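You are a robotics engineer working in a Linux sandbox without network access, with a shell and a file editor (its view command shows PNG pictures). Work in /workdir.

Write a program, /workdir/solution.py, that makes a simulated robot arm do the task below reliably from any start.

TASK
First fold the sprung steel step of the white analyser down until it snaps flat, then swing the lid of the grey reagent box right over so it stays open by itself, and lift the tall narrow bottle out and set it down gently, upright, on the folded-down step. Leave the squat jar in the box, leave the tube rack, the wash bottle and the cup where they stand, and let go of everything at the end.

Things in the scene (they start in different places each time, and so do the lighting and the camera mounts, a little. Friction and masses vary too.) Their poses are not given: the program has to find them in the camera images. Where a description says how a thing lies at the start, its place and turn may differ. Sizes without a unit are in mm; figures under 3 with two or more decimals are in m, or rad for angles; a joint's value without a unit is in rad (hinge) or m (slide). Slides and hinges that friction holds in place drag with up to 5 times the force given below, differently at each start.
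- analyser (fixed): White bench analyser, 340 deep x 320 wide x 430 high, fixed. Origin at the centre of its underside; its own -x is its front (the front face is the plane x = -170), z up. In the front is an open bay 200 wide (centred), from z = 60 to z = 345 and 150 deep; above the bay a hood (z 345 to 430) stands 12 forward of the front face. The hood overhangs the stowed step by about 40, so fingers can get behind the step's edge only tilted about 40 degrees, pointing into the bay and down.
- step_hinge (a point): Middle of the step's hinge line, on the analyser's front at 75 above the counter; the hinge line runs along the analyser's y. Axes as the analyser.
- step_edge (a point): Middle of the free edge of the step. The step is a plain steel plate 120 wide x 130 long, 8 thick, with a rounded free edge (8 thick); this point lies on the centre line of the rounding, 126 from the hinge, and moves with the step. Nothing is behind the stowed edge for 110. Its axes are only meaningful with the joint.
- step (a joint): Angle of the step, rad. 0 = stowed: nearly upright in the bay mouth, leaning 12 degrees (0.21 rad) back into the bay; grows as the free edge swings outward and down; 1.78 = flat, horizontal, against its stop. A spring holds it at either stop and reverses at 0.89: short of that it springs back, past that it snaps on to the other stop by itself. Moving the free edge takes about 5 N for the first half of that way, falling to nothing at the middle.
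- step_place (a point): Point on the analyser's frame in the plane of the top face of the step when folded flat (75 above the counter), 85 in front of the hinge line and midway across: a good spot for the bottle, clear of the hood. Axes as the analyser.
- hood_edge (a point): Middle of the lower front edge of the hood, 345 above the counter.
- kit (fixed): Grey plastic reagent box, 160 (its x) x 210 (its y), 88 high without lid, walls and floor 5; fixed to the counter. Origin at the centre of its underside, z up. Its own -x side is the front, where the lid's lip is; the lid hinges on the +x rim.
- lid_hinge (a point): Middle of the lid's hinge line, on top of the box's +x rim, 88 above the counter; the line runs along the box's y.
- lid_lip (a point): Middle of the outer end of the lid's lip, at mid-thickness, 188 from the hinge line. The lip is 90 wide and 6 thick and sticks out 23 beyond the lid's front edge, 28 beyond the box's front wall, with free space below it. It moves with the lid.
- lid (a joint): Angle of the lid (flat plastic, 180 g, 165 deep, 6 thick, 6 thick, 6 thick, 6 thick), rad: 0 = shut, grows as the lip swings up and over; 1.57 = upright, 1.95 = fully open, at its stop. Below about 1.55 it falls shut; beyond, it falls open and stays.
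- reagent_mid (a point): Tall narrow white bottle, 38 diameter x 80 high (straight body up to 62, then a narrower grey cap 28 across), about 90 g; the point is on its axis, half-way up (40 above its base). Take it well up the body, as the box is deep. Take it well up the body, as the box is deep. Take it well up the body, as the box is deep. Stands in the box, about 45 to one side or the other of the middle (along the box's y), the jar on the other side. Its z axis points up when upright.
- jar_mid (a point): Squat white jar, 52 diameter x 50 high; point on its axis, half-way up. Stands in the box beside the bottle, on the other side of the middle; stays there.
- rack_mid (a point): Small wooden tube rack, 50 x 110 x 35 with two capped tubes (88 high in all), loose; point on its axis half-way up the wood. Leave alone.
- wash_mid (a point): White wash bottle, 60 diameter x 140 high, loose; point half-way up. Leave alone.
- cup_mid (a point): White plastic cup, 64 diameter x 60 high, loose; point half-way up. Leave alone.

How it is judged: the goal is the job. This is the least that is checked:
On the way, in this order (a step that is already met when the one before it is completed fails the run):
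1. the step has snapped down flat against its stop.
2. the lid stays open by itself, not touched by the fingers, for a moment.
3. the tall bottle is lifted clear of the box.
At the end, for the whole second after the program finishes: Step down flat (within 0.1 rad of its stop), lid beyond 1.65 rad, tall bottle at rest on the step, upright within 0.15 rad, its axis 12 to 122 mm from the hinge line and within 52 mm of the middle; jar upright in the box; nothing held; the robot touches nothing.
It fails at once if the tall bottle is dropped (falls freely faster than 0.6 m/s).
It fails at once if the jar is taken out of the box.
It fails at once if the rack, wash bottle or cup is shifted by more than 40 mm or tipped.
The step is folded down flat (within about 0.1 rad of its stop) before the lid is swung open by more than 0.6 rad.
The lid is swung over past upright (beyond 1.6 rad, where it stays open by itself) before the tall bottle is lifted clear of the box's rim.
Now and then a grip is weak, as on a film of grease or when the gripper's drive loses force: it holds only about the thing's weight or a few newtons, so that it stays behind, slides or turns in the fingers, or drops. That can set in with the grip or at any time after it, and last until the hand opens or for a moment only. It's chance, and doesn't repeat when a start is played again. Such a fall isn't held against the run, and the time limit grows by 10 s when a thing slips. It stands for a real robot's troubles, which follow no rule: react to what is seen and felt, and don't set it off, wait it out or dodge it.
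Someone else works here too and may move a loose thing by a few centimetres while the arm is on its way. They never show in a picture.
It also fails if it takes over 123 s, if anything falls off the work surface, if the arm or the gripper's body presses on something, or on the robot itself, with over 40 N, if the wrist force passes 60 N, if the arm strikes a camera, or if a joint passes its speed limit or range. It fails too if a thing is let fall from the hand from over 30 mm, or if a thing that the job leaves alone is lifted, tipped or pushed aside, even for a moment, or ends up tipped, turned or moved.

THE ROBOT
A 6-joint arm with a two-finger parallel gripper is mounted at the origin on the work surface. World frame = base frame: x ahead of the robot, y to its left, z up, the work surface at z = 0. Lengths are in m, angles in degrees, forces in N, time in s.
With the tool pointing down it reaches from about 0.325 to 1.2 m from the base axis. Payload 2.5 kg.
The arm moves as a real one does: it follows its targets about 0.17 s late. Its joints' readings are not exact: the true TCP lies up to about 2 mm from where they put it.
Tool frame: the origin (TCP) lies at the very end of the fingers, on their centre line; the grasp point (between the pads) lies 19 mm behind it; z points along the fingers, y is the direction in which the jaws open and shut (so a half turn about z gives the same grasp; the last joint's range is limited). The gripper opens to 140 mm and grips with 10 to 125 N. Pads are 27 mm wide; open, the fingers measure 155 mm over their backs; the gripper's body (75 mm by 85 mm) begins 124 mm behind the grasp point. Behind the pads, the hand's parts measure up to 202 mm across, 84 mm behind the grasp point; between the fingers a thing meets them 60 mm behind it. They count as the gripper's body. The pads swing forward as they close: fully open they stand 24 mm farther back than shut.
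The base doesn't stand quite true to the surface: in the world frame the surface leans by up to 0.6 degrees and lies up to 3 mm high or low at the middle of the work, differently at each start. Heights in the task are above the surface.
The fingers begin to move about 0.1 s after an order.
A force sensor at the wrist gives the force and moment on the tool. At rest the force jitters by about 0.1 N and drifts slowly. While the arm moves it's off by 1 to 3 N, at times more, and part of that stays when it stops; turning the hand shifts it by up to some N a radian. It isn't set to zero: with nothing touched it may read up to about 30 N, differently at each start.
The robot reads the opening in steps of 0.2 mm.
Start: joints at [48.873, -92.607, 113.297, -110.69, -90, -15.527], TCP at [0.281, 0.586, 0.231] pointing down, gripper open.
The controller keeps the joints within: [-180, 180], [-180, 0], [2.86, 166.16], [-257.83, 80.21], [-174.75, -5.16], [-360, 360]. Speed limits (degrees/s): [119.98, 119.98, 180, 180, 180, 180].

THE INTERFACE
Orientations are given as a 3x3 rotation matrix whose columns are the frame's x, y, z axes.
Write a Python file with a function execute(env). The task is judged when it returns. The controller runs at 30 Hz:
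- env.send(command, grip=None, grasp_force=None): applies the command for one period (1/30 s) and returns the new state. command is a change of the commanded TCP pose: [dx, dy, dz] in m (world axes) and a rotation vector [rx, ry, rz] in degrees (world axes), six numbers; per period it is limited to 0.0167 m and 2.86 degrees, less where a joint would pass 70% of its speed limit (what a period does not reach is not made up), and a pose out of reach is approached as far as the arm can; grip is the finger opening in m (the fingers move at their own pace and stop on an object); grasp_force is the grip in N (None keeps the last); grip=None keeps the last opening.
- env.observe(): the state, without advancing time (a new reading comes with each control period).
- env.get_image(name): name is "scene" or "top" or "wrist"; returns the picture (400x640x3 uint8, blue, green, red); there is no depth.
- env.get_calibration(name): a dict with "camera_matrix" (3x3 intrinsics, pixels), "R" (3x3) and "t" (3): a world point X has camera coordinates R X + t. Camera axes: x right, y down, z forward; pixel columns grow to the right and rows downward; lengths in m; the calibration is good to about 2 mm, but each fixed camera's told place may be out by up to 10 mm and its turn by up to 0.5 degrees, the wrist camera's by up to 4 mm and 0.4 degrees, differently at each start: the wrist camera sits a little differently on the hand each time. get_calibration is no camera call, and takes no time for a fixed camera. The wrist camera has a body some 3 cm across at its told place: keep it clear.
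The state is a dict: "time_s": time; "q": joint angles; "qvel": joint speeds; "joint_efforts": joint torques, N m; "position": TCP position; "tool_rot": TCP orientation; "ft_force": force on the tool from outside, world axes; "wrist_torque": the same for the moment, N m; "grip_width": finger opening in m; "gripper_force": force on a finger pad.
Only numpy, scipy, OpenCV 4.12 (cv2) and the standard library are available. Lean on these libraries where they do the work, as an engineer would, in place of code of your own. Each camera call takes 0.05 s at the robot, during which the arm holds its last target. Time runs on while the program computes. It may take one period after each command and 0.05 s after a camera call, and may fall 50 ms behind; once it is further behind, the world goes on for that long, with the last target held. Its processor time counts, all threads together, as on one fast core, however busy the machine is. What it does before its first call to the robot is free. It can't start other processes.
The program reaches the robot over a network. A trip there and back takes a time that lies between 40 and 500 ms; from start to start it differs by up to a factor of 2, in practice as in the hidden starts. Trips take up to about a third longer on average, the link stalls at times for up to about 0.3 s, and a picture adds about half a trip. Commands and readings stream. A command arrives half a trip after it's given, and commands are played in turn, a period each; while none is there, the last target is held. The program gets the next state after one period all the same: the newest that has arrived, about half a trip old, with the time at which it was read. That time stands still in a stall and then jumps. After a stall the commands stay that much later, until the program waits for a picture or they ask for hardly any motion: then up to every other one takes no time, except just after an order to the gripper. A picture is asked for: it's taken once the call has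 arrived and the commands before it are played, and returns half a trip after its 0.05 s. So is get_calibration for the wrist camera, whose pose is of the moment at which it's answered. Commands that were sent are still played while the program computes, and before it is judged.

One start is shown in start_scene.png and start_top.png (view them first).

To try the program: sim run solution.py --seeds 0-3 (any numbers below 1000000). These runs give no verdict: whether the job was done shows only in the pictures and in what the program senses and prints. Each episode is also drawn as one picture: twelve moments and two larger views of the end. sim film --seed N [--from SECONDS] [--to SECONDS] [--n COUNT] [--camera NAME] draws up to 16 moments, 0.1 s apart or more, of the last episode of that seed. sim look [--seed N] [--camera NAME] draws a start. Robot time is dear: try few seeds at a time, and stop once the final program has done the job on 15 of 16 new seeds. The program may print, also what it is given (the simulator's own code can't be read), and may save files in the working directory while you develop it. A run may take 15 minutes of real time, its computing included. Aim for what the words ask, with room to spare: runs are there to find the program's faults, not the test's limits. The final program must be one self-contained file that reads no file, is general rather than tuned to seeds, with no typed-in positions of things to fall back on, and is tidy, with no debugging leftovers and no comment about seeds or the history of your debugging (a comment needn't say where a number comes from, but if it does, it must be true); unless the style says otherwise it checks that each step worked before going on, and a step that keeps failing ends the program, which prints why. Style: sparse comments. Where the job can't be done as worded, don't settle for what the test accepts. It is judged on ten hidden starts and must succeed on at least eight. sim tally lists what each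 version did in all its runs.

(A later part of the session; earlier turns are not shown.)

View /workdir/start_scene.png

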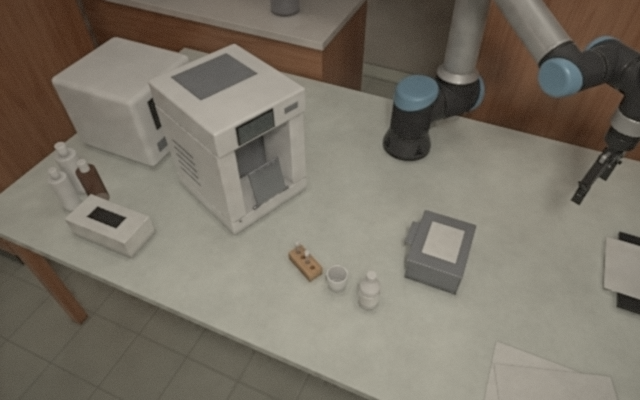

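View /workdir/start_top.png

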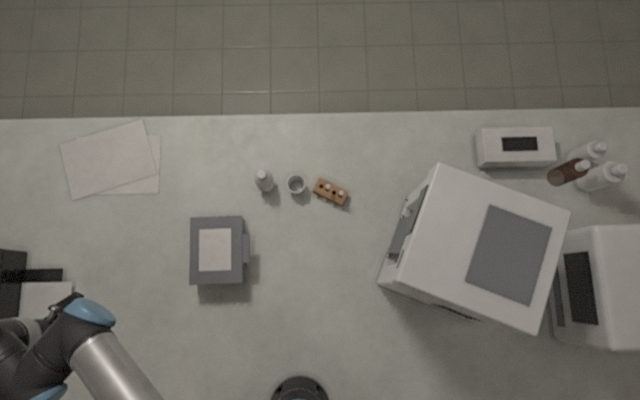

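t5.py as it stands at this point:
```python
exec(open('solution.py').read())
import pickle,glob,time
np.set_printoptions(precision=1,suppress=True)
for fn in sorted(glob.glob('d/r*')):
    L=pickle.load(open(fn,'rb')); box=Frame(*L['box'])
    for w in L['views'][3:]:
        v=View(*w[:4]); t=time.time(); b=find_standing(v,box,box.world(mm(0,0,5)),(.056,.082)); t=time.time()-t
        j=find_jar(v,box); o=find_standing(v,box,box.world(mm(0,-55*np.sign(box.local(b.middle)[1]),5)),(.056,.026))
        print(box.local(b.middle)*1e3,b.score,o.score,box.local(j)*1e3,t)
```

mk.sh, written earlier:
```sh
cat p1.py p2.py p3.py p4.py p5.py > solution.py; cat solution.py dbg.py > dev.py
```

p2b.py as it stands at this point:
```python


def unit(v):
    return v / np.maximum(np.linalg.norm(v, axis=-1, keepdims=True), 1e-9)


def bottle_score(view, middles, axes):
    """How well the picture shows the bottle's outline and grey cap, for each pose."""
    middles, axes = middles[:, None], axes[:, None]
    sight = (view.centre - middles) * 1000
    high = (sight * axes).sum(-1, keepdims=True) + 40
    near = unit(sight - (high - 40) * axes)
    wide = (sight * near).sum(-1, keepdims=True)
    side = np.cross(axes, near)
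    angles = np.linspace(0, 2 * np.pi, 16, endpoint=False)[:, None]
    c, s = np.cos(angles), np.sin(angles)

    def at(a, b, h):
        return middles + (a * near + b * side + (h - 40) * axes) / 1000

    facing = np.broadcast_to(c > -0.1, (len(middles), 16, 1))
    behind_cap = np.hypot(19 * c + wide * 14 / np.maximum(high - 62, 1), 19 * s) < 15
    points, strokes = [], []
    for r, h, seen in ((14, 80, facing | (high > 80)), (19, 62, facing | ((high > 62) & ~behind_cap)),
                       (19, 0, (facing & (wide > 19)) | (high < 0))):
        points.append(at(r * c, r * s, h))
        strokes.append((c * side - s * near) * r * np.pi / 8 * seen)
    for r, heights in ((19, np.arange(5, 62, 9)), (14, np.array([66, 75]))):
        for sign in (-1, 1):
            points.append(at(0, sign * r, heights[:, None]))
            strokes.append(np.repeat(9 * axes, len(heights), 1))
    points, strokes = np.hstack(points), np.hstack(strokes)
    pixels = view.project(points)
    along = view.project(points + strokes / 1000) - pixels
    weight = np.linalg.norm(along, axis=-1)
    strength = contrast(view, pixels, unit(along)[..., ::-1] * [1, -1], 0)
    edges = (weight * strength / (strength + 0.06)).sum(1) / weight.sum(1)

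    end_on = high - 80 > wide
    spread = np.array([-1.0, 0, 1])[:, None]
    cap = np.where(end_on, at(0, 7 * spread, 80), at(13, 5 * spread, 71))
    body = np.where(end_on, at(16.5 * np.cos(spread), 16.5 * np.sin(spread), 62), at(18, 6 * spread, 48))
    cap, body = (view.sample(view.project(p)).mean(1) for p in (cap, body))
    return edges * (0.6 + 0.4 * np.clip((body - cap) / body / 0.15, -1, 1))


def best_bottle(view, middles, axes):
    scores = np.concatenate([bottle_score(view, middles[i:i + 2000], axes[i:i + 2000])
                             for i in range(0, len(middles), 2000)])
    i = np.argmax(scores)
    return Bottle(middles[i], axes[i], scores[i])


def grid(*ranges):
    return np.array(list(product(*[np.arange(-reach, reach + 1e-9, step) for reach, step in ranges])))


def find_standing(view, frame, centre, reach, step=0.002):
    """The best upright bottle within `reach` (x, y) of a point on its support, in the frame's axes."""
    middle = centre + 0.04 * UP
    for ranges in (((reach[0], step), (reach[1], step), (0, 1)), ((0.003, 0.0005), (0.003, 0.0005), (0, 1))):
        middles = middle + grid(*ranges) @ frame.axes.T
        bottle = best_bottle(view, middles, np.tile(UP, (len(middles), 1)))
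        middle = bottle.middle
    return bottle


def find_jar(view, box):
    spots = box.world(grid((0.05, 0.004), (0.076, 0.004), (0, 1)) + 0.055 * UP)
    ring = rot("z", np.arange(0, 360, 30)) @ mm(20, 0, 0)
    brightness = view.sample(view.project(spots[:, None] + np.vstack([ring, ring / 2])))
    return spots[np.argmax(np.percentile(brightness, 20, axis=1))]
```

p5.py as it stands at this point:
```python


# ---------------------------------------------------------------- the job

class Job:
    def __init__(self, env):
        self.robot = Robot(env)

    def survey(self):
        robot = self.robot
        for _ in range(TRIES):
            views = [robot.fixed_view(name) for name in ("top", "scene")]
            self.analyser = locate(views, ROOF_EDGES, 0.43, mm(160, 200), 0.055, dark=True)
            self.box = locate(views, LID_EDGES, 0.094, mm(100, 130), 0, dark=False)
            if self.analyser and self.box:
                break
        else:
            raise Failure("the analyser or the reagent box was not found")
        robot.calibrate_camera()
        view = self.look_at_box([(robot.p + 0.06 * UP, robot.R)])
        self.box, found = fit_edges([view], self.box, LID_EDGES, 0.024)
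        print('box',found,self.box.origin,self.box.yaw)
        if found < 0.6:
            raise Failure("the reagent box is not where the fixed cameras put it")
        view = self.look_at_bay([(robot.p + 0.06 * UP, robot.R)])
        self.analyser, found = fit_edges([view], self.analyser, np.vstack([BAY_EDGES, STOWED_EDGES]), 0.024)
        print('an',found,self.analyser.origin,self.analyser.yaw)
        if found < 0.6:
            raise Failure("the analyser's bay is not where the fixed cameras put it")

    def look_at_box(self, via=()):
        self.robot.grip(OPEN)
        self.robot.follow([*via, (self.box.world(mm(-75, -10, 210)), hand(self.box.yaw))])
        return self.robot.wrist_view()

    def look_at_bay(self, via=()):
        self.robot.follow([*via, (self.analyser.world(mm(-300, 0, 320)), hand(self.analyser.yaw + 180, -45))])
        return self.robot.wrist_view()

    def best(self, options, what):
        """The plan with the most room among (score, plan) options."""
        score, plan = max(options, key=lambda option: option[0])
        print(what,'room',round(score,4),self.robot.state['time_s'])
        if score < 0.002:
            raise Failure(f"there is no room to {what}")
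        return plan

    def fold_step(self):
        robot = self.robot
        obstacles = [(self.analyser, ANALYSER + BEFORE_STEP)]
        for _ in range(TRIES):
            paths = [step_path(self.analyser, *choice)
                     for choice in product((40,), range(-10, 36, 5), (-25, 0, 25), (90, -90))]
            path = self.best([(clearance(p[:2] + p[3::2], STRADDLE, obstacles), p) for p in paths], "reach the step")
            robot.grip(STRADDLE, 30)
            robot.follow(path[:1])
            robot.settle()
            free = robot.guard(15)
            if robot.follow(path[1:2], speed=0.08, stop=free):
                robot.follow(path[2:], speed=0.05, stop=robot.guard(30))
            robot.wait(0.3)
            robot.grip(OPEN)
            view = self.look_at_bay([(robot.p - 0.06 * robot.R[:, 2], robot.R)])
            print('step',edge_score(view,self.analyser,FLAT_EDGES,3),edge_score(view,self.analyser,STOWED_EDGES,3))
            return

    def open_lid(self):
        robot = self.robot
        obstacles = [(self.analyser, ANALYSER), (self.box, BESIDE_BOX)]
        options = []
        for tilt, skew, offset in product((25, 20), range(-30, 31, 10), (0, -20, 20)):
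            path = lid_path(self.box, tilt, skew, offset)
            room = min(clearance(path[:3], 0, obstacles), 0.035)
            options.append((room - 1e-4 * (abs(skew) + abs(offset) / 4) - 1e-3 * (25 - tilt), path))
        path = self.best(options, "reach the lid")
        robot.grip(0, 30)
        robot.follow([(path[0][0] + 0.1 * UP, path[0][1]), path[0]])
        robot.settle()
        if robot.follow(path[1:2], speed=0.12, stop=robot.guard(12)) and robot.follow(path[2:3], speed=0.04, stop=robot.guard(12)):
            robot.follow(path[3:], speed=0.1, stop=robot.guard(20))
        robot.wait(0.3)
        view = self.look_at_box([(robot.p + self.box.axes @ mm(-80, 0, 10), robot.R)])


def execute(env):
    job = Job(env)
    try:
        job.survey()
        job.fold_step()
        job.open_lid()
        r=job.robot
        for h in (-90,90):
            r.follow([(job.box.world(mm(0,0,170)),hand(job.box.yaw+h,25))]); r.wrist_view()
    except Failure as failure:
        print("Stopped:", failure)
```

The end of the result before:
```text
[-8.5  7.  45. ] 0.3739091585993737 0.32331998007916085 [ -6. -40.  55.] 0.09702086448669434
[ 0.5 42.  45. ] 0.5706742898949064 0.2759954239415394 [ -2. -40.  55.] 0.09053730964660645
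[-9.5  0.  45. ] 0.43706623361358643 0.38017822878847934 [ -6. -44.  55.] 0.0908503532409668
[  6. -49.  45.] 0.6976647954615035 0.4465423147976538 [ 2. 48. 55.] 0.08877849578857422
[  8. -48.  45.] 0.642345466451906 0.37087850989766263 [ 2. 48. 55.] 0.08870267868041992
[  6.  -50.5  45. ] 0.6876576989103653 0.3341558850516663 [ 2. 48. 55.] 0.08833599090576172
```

```bash
cd /workdir; cat > t6.py <<'E'
exec(open('solution.py').read())
import pickle,glob,time
rows=[]
for fn,c in zip(sorted(glob.glob('d/r*')),(mm(.5,42,5),mm(6,-49,5))):
    L=pickle.load(open(fn,'rb')); box=Frame(*L['box']); row=[]
    for w in L['views'][3:]:
        v=View(*w[:4]); u=v.project(box.world(c+.06*UP)).astype(int)
        im=cv2.resize(cv2.convertScaleAbs(v.image[u[1]-35:u[1]+35,u[0]-35:u[0]+35],alpha=1.3),None,fx=7,fy=7,interpolation=2)
        for r,h in((14,80),(19,62),(19,0)):
            for q in v.project(box.world(c)+rot('z',np.arange(0,360,20))@mm(r,0,h)): cv2.circle(im,tuple(((q-u+35.5)*7).astype(int).tolist()),2,(0,0,255),-1)
        row.append(im)
    rows.append(np.hstack(row))
cv2.imwrite('m0.png',np.vstack(rows))
E
python3 t6.py
```

View /workdir/m0.png

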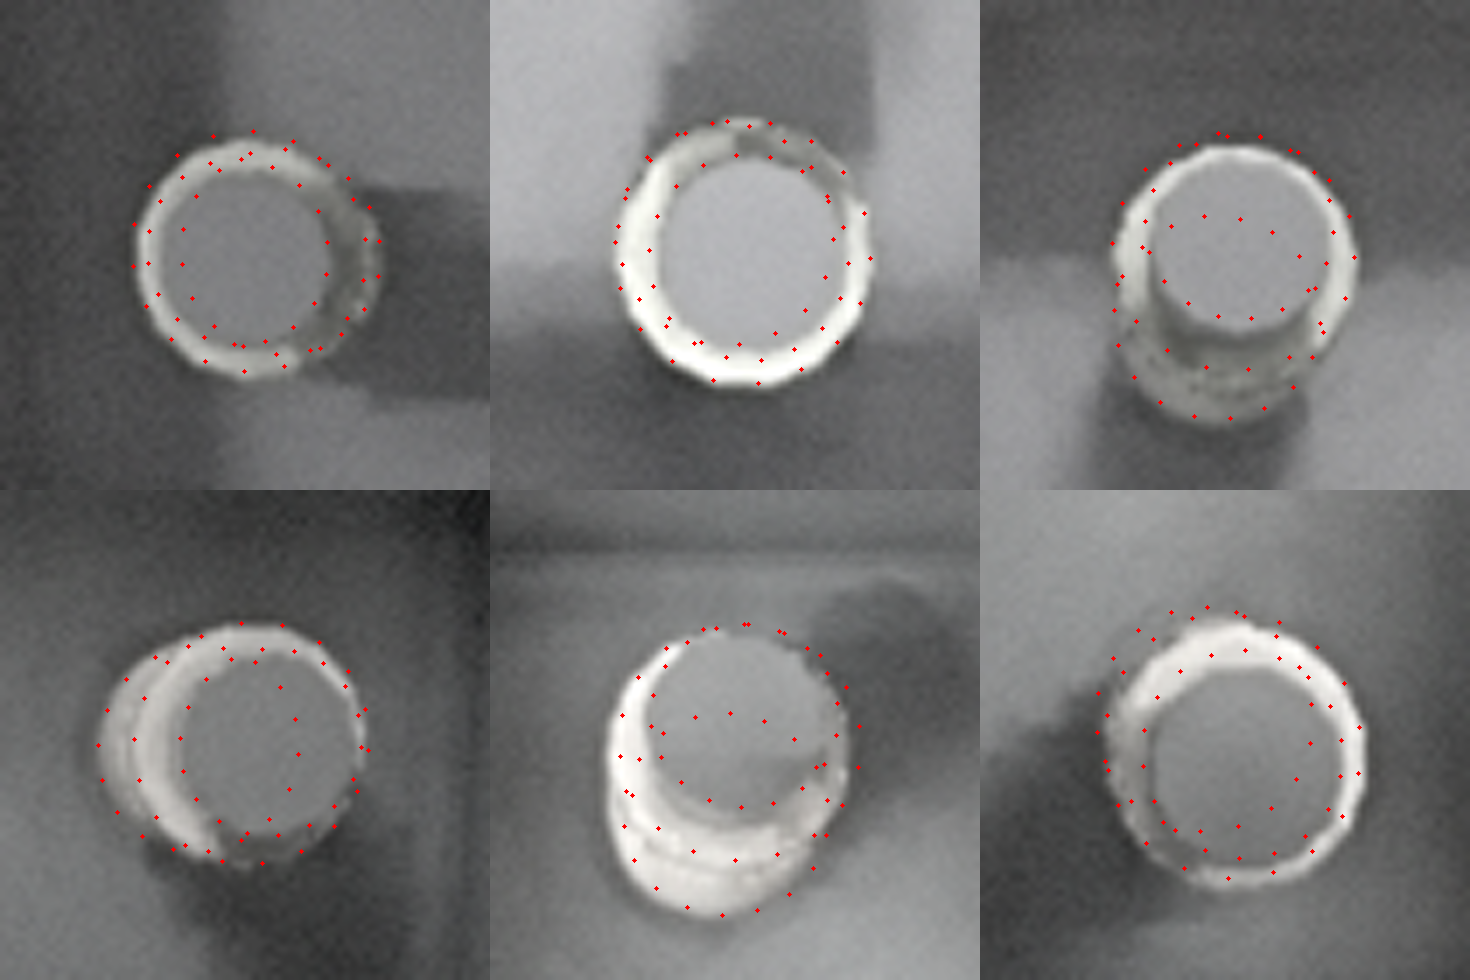

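```bash
cd /workdir; python3 - <<'E'
s=open('p2b.py').read()
a=s.index("    strength = contrast"); b=s.index("def best_bottle")
s=s[:a]+'''    normals = unit(along)[..., ::-1] * [1, -1]
    inward = np.sign(((view.project(middles) - pixels) * normals).sum(-1))
    step = contrast(view, pixels, normals, 1) * inward
    strength = np.maximum(step, -step * np.where(np.arange(step.shape[1]) < 16, 1, 0.4))
    edges = (weight * strength / (strength + 0.08)).sum(1) / weight.sum(1)

    end_on = high - 80 > wide
    cap = np.where(end_on, at(9 * c, 9 * s, 80), at(13, 5 * s, 72 + 4 * c))
    body = np.where(end_on, at(16.5 * c, 16.5 * s, 62), at(17, 9 * s, 35 + 22 * c))
    cap, body = (np.sort(view.sample(view.project(p[:, ::2])), axis=1)[:, -2] for p in (cap, body))
    return edges * (0.6 + 0.4 * np.clip((body - cap) / (body + 1) / 0.18, -1, 1))


'''+s[b:]
s+='''

def find_held(view, p, R, expected):
    """The bottle in the fingers: it can have slid along them and turned about the jaws' axis."""
    jaws, middle, axis = R[:, 1], p + R @ expected.middle, R @ expected.axis
    pivot = p - PAD * R[:, 2]
    for ranges in (((36, 4), (0.008, 0.002), (0.027, 0.003)), ((3, 1), (0.002, 0.0005), (0.003, 0.001))):
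        turn, across, along = grid(*ranges).T
        turns = Rotation.from_rotvec(np.outer(turn, jaws), degrees=True)
        shifted = middle - pivot + np.outer(across, np.cross(jaws, axis)) + np.outer(along - 0.018 * (ranges[0][0] > 9), axis)
        middle, axis, score = best_bottle(view, pivot + turns.apply(shifted), turns.apply(axis))
    return Bottle(R.T @ (middle - p), R.T @ axis, score)
'''
open('p2b.py','w').write(s)
s=open('p1.py').read()
s=s.replace("TRIES = 3","PAD = 0.019\nTRIES = 3")
open('p1.py','w').write(s)
s=open('p5.py').read()
a=s.index("\n\ndef execute")
s=s[:a]+'''        return view

    def move_bottle(self, view):
        robot, box, an = self.robot, self.box, self.analyser
        floor = box.world(mm(0, 0, 5))
        b = find_standing(view, box, floor, (.056, .082)); jar = find_jar(view, box)
        print('bottle', box.local(b.middle), b.score, box.local(jar))
        obstacles = [(an, ANALYSER), (box, WALLS + OPEN_LID), (Frame(jar, box.yaw), [(-26, 26, -26, 26, -55, 0)])]
        g = b.middle + .006 * UP
        opts = []
        for h in range(0, 360, 15):
            R = hand(box.yaw + h, 25) @ rot('z', FLIP)
            opts.append((clearance([(g + PAD * R[:, 2], R)], .066, obstacles), R))
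        R = self.best(opts, 'pick')
        robot.grip(.066)
        robot.follow([(g + PAD * R[:, 2] + .12 * UP, R), (g + PAD * R[:, 2] + .08 * UP, R)])
        b = find_standing(robot.wrist_view(), box, b.middle - .04 * UP, (.04, .04)); print(box.local(b.middle), b.score)
        p = b.middle + .006 * UP + PAD * R[:, 2]
        robot.follow([(p + .07 * UP, R), (p, R)], speed=.08, stop=robot.guard(10))
        robot.settle(); robot.grip(0, 25); robot.wait(1.2)
        print(robot.state['grip_width'], robot.state['gripper_force'])
        e = Bottle(R.T @ (-.006 * UP - PAD * R[:, 2]), R.T @ UP, 1)
        def chk():
            hd = find_held(robot.wrist_view(), robot.p, robot.R, e); print('held', hd.middle - e.middle, hd.axis - e.axis, hd.score, robot.state['grip_width'], robot.state['gripper_force'], robot.state['ft_force'])
        chk()
        robot.move(p + .025 * UP, speed=.08); chk()
        robot.move(p + .13 * UP, speed=.15); chk()
        spot = an.world(mm(-250, 0, 75))
        opts = []
        for h in range(-90, 91, 15):
            R = hand(an.yaw + h, 25) @ rot('z', FLIP)
            opts.append((clearance([(spot + .046 * UP + PAD * R[:, 2], R)], .066, [(an, ANALYSER)]), R))
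        R = self.best(opts, 'place'); p = spot + .046 * UP + PAD * R[:, 2]
        robot.follow([(p + .06 * UP + an.axes @ mm(-40, 0, 0), R), (p + .055 * UP, R)], speed=.25, turn=60, ramp=.7); chk()
        robot.move(p + .008 * UP, speed=.06); robot.settle()
        print(robot.move(p - .006 * UP, speed=.004, ramp=.1, stop=robot.guard(2.5)), robot.p - p, robot.state['position'] - p)
        robot.wait(.5); print(robot.state['ft_force'])
        robot.grip(.07); robot.wait(.7)
        robot.move(robot.p - .09 * R[:, 2], speed=.12)
        b = find_standing(robot.wrist_view(), an, spot, (.05, .05)); print(an.local(b.middle), b.score)


def execute(env):
    global FLIP
    job = Job(env)
    try:
        job.survey()
        FLIP = 0 if job.box.yaw > 90 else 180
        job.fold_step()
        job.move_bottle(job.open_lid())
    except Failure as failure:
        print("Stopped:", failure)
'''
open('p5.py','w').write(s)
E
sh mk.sh; python3 t5.py; mkdir -p old; mv d/r* old/;  sim run dev.py --seeds 2,6
```

```text
[-1. 41. 45.] 0.6122801750091291 0.21386939829204657 [ -6. -40.  55.] 0.11749386787414551
[ 0.5 42.  45. ] 0.625937956915906 0.20633107158576647 [ -2. -40.  55.] 0.11192584037780762
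[ 1.  40.5 45. ] 0.6066194077300742 0.24498826314379565 [ -6. -44.  55.] 0.10677766799926758
[  6. -49.  45.] 0.6370166104008563 0.28959503377248347 [ 2. 48. 55.] 0.10616540908813477
[  8. -48.  45.] 0.5804686978281578 0.24343381318885904 [ 2. 48. 55.] 0.11401915550231934
[  6.  -50.5  45. ] 0.6257322530365657 0.24244471525610065 [ 2. 48. 55.] 0.10987329483032227
seed 2: ran (53.04 s, 0.72 s of it while the program computed)
  peaks (forces smoothed over 0.04 s; joint_speed as a share of its limit): {'wrist_N': 13.4, 'joint_speed': 0.41}
  printed:
    box 0.9205298013245033 [0.5831 0.2739 0.0008] 73.14704414467381
    an 0.9911111111111112 [ 0.4847 -0.4697 -0.0024] -113.62890573598432
    reach the step room 0.0287 7.5583
    step 0.9922427145514597 0.1894524972514359
    reach the lid room 0.035 18.8417
    bottle [-0.003 -0.043  0.045] 0.6174538474902177 [-0.006  0.048  0.055]
    pick room 0.0175 30.0583
    [-0.0025 -0.0425  0.045 ] 0.5178986172985507
    0.037556 8.11538815498352
    held [-0.0013 -0.     -0.01  ] [ 0.1302  0.     -0.05  ] 0.3519761867991852 0.037556 8.115794509649277 [ -0.7001  -3.1404 -10.3381]
    held [ 0.0009 -0.      0.0118] [-0.0158  0.      0.0075] 0.3942939662410322 0.036411 30.900886058807373 [ -0.8881  -3.103  -11.5663]
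    held [0.0013 0.     0.0105] [-0.0158  0.      0.0075] 0.4961095479493321 0.036411 30.906370282173157 [ -0.6542  -3.1786 -11.6567]
    place room 0.0498 40.4
    held [0.0018 0.     0.0091] [-0.0158  0.      0.0075] 0.4888402347448711 0.036411 30.95635235309601 [ -0.3752  -2.2311 -11.5678]
    False [0.     0.     0.0046] [ 0.0001 -0.      0.0064]
    [-2.0035 -1.0856  2.2616]
    [-0.25   0.002  0.115] 0.511857202729719
    log r58_731
seed 6: ran (59.48 s, 0.65 s of it while the program computed)
  peaks (forces smoothed over 0.04 s; joint_speed as a share of its limit): {'wrist_N': 13.03, 'joint_speed': 0.37}
  printed:
    box 1.0 [0.5741 0.2537 0.0021] 81.32000396693165
    an 0.9022222222222223 [ 0.4888 -0.4298  0.0026] -107.00293050274402
    reach the step room 0.0287 7.0667
    step 0.8647480071027206 0.19362663474664163
    reach the lid room 0.0345 18.2167
    bottle [-0.012  -0.0415  0.045 ] 0.631104589241009 [0.002 0.044 0.055]
    pick room 0.0191 29.25
    [-0.011 -0.042  0.045] 0.3574376678711084
    0.036869 24.709553718566895
    held [-0.0017 -0.      0.0031] [-0.0158  0.      0.0075] 0.515413080194037 0.036869 24.70936506986618 [-5.2788  9.246   2.0564]
    held [-0.0013 -0.      0.0028] [-0.0158 -0.      0.0075] 0.48296697048564285 0.036869 24.600884914398193 [-5.3571  9.3224 -0.2611]
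    held [-0.0007 -0.      0.0026] [-0.0314 -0.      0.0153] 0.5698693987230669 0.036869 24.596406519412994 [-5.4446  9.2785 -0.3497]
    place room 0.0554 42.4667
    held [-0.0008 -0.      0.0026] [-0.0158  0.      0.0075] 0.5191506617883473 0.036869 24.647901356220245 [-5.0699  9.6672 -0.3699]
    False [ 0.     0.    -0.002] [ 0.     -0.     -0.0004]
    [-7.5323 11.6023 13.5381]
    [-0.2495  0.002   0.115 ] 0.49343323323547605
    log r57_813
seed 2 drawn, picture: /workdir/pics/film_20_2.png
seed 6 drawn, picture: /workdir/pics/film_20_6.png
2 run
```

```bash
cd /workdir; python3 -c "
import glob,pickle,cv2,numpy as np
Ls=[pickle.load(open(f,'rb')) for f in ['d/r58_731.pkl','d/r57_813.pkl']]
cv2.imwrite('m0.png',cv2.resize(cv2.convertScaleAbs(np.vstack([np.hstack([w[0][130:370,240:450] for w in L['views'][4:]]) for L in Ls]),alpha=1.4),None,fx=1.55,fy=1.55,interpolation=2))
np.set_printoptions(precision=2,suppress=True)
for L in Ls:
 print()
 for i,(p,R,s) in enumerate(L['states']):
  T=L['states'][-1][2]['time_s']
  if (L['views'][4][4]['time_s']+1.5<s['time_s']<L['views'][7][4]['time_s'] or T-8<s['time_s']<T-2) and i%4==0: print(round(s['time_s'],1),(s['position'][2]*1e3).round(1),s['ft_force'],round(s['grip_width']*1e3,1),round(s['gripper_force'],1))
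"
```

View /workdir/m0.png

View /workdir/pics/film_20_2.png

```text

34.7 39.8 [ -1.44  -2.94 -11.76] 66.0 0.0
34.9 35.9 [ -0.87  -3.3  -10.74] 66.0 0.0
35.0 34.8 [ -1.01  -3.03 -11.07] 66.0 0.0
35.2 34.6 [ -0.89  -3.06 -11.01] 66.0 0.0
35.3 34.5 [ -0.84  -3.16 -10.82] 66.0 0.0
35.4 34.6 [ -0.87  -3.1  -10.88] 45.8 0.0
35.6 34.8 [-0.67 -3.41 -7.87] 36.9 24.7
35.7 34.7 [ -0.68  -3.11 -11.37] 37.3 13.7
35.8 34.6 [ -0.63  -3.1  -10.45] 37.6 8.2
36.0 34.6 [ -0.64  -3.08 -10.46] 37.6 8.1
36.1 34.6 [ -0.7   -2.98 -10.37] 37.6 8.1
36.2 34.6 [ -0.59  -3.14 -10.41] 37.6 8.1
36.9 34.6 [ -0.56  -3.15 -10.49] 37.6 8.1
37.0 34.6 [ -0.58  -3.02 -10.45] 37.6 8.1
37.1 34.6 [ -0.5   -3.09 -10.7 ] 37.6 8.1
37.3 35.3 [ -0.53  -3.06 -11.9 ] 37.6 7.9
37.4 39.4 [ -1.05  -2.59 -12.01] 37.6 7.4
37.5 47.0 [ -1.33  -3.08 -11.22] 36.4 30.9
37.7 54.5 [ -0.9   -3.02 -10.92] 36.4 30.9
37.8 58.3 [ -0.58  -2.95 -11.09] 36.4 30.9
38.4 59.5 [ -0.73  -3.13 -11.59] 36.4 30.9
38.6 59.5 [ -0.84  -2.98 -11.57] 36.4 30.9
38.7 59.5 [ -0.86  -3.21 -11.62] 36.4 30.9
38.8 59.8 [ -0.86  -3.1  -12.25] 36.4 30.9
39.0 63.9 [ -0.55  -3.47 -12.6 ] 36.4 30.9
39.1 75.6 [ -0.51  -2.87 -12.97] 36.4 30.9
39.2 92.7 [ -0.78  -3.03 -11.8 ] 36.4 30.9
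39.4 111.4 [ -0.43  -3.26 -11.01] 36.4 30.9
39.5 130.4 [ -0.74  -3.12 -10.71] 36.4 30.9
39.6 148.0 [ -0.83  -3.1  -10.87] 36.4 30.9
39.8 159.4 [ -0.75  -2.56 -11.03] 36.4 30.9
39.9 163.4 [ -0.8   -3.07 -11.45] 36.4 30.9
42.4 163.0 [  0.08  -4.08 -11.73] 36.4 31.0
42.5 162.9 [ -0.12  -2.34 -11.33] 36.4 31.0
42.7 162.6 [ -0.38  -5.03 -12.3 ] 36.4 31.0
42.8 162.5 [ -0.33  -2.41 -12.05] 36.4 31.0
42.9 162.3 [  1.01  -3.36 -11.5 ] 36.4 30.9
43.1 162.1 [ -0.56  -2.48 -10.79] 36.4 30.9
43.2 161.9 [ -0.27  -2.32 -10.  ] 36.4 30.9
43.3 161.8 [ -0.53  -1.45 -11.27] 36.4 31.0
43.5 161.6 [  0.66  -1.68 -10.9 ] 36.4 31.0
43.6 161.1 [ -0.64  -2.87 -11.58] 36.4 31.0
43.7 160.1 [ -0.35  -1.78 -11.71] 36.4 31.0
43.9 158.8 [ -0.26  -2.92 -11.13] 36.4 31.0
44.0 157.4 [ -0.49  -3.83 -11.67] 36.4 31.0
44.1 156.7 [ -0.27  -2.83 -11.73] 36.4 31.0
44.3 156.5 [ -0.56  -2.13 -11.5 ] 36.4 31.0
44.9 156.4 [ -0.47  -2.15 -11.49] 36.4 31.0
45.0 156.4 [ -0.4   -2.14 -11.71] 36.4 31.0
45.2 156.3 [ -0.37  -2.13 -11.63] 36.4 31.0
45.3 156.2 [ -0.44  -1.89 -11.47] 36.4 31.0
45.4 154.6 [ -0.4   -2.12 -11.15] 36.4 31.0
45.6 149.8 [ -0.16  -2.77 -11.5 ] 36.4 31.0
45.7 142.7 [ -0.34  -2.65 -11.29] 36.4 31.0
45.8 135.0 [ -1.02  -2.19 -11.24] 36.4 31.0
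46.0 127.3 [ -0.39  -2.34 -11.73] 36.4 31.0
46.1 119.5 [ -0.75  -2.11 -11.25] 36.4 31.0
46.2 113.4 [ -0.2   -2.11 -12.14] 36.4 31.0
46.4 110.3 [ -0.33  -2.4  -12.04] 36.4 31.0
46.5 109.5 [ -0.39  -2.12 -11.41] 36.4 31.0
46.6 109.4 [ -0.46  -2.12 -11.64] 36.4 31.0
46.8 109.4 [ -0.43  -2.06 -11.51] 36.4 31.0
46.9 109.3 [ -0.35  -2.16 -11.48] 36.4 31.0
47.0 109.0 [ -0.2   -2.07 -11.55] 36.4 31.0
47.2 108.5 [ -0.54  -2.12 -11.78] 36.4 31.0
47.3 108.0 [ -0.37  -2.22 -11.73] 36.4 31.0
47.4 107.8 [-1.13 -2.05 -6.74] 36.4 31.3
47.6 107.7 [-1.54 -1.66 -3.04] 36.4 31.6
47.7 107.6 [-1.79 -1.26  0.48] 36.4 31.9
47.8 107.5 [-1.93 -1.46  1.97] 36.4 32.0
48.0 107.5 [-2.03 -1.24  2.22] 36.4 32.1
48.1 107.5 [-2.1  -1.19  2.42] 36.4 32.1
48.3 107.3 [ -0.26  -2.54 -10.58] 40.5 0.0

36.9 38.6 [-5.53  9.33  0.26] 66.0 0.0
37.0 36.4 [-5.42  9.19  0.84] 66.0 0.0
37.2 35.9 [-5.34  9.21  0.58] 66.0 0.0
37.3 35.8 [-5.51  9.23  0.69] 66.0 0.0
37.5 35.9 [-5.24  9.19  0.52] 62.1 0.0
37.6 36.1 [-5.1   9.45  2.12] 36.9 24.7
37.7 36.0 [-5.07  9.36  2.06] 36.9 24.7
37.9 36.0 [-5.23  9.18  2.  ] 36.9 24.7
38.0 36.0 [-5.18  9.31  1.98] 36.9 24.7
38.1 36.0 [-5.24  9.31  2.05] 36.9 24.7
38.3 36.0 [-5.16  9.32  1.91] 36.9 24.7
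38.4 36.0 [-5.18  9.26  2.06] 36.9 24.7
39.0 36.0 [-5.28  9.37  1.98] 36.9 24.7
39.1 36.0 [-5.22  9.41  1.9 ] 36.9 24.7
39.2 36.1 [-5.2   9.32 -0.46] 36.9 24.6
39.4 38.0 [-5.36  9.32 -0.67] 36.9 24.6
39.5 44.1 [-4.98  9.47 -0.02] 36.9 24.6
39.6 52.3 [-5.45  9.1  -0.06] 36.9 24.6
39.8 58.1 [-5.63  9.26 -0.12] 36.9 24.6
39.9 60.2 [-5.26  9.32 -0.28] 36.9 24.6
40.0 60.7 [-5.26  9.22 -0.27] 36.9 24.6
40.6 60.8 [-5.36  9.42 -0.34] 36.9 24.6
40.7 60.7 [-5.4   9.32 -0.34] 36.9 24.6
40.9 61.0 [-5.14  9.37 -0.46] 36.9 24.6
41.0 65.0 [-4.62  9.4  -0.75] 36.9 24.6
41.1 76.7 [-5.21  9.3  -1.64] 36.9 24.6
41.3 93.9 [-5.06  8.66 -0.69] 36.9 24.6
41.4 112.6 [-5.45  9.4   0.19] 36.9 24.6
41.5 131.6 [-5.08  9.03 -0.5 ] 36.9 24.6
41.7 149.2 [-4.89  9.21  0.85] 36.9 24.6
41.8 160.7 [-5.18  9.19  1.14] 36.9 24.6
41.9 164.7 [-5.67  9.36 -0.24] 36.9 24.6
42.1 165.6 [-5.44  9.27 -0.28] 36.9 24.6
49.0 163.0 [-5.14  9.71 -0.29] 36.9 24.7
49.2 161.9 [-5.04  9.14 -0.1 ] 36.9 24.6
49.3 161.4 [-5.1   9.29 -0.16] 36.9 24.6
49.4 161.3 [-5.21  9.72 -0.41] 36.9 24.6
50.0 161.2 [-5.21  9.61 -0.48] 36.9 24.6
50.1 161.3 [-5.17  9.71 -0.26] 36.9 24.6
50.3 161.2 [-5.14  9.73 -0.25] 36.9 24.6
50.4 160.2 [-5.43  9.73 -0.11] 36.9 24.6
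50.5 156.2 [-4.89 10.36  0.27] 36.9 24.6
50.7 149.5 [-5.6   9.42 -0.15] 36.9 24.6
50.8 141.9 [-5.01  9.65 -0.76] 36.9 24.6
50.9 134.1 [-5.47  9.53  0.18] 36.9 24.6
51.1 126.3 [-5.47 10.01  0.06] 36.9 24.6
51.2 119.6 [-5.08  9.8  -0.93] 36.9 24.6
51.3 115.7 [-5.11  9.69 -0.32] 36.9 24.6
51.5 114.5 [-5.14  9.82 -0.07] 36.9 24.6
51.6 114.3 [-5.12  9.68 -0.09] 36.9 24.6
51.7 114.3 [-5.17  9.69 -0.09] 36.9 24.6
51.9 114.2 [-5.22  9.78  0.04] 36.9 24.6
52.0 113.9 [-5.22  9.73 -0.04] 36.9 24.6
52.1 113.4 [-4.9   9.82 -0.1 ] 36.9 24.6
52.3 112.9 [-4.93  9.98 -0.28] 36.9 24.6
52.4 112.4 [-5.25  9.71 -0.34] 36.9 24.6
52.5 111.8 [-5.11  9.48 -0.17] 36.9 24.6
52.7 111.3 [-5.33  9.71  0.01] 36.9 24.6
52.8 110.8 [-5.14  9.72 -0.15] 36.9 24.6
52.9 110.3 [-5.31  9.75 -0.18] 36.9 24.6
53.1 109.7 [-5.09  9.57 -0.19] 36.9 24.6
53.2 109.2 [-5.07  9.46 -0.17] 36.9 24.6
53.3 108.7 [-5.13  9.57 -0.22] 36.9 24.6
53.5 108.1 [-5.06  9.72  0.02] 36.9 24.6
53.6 107.6 [-5.31  9.83  0.28] 36.9 24.6
53.7 107.1 [-5.19  9.45 -0.02] 36.9 24.6
53.9 106.6 [-5.23  9.54 -0.18] 36.9 24.6
54.0 106.0 [-5.5   9.75  0.63] 36.9 24.7
54.1 105.9 [-5.89 10.62  5.52] 36.9 25.1
54.3 105.8 [-6.45 11.04  9.37] 36.9 25.4
54.4 105.7 [-6.85 11.16 12.3 ] 36.9 25.6
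54.5 105.7 [-7.33 11.45 13.29] 36.9 25.7
54.7 105.7 [-7.36 11.3  13.35] 36.9 25.7
54.8 105.7 [-7.26 11.31 13.29] 36.9 25.7
```

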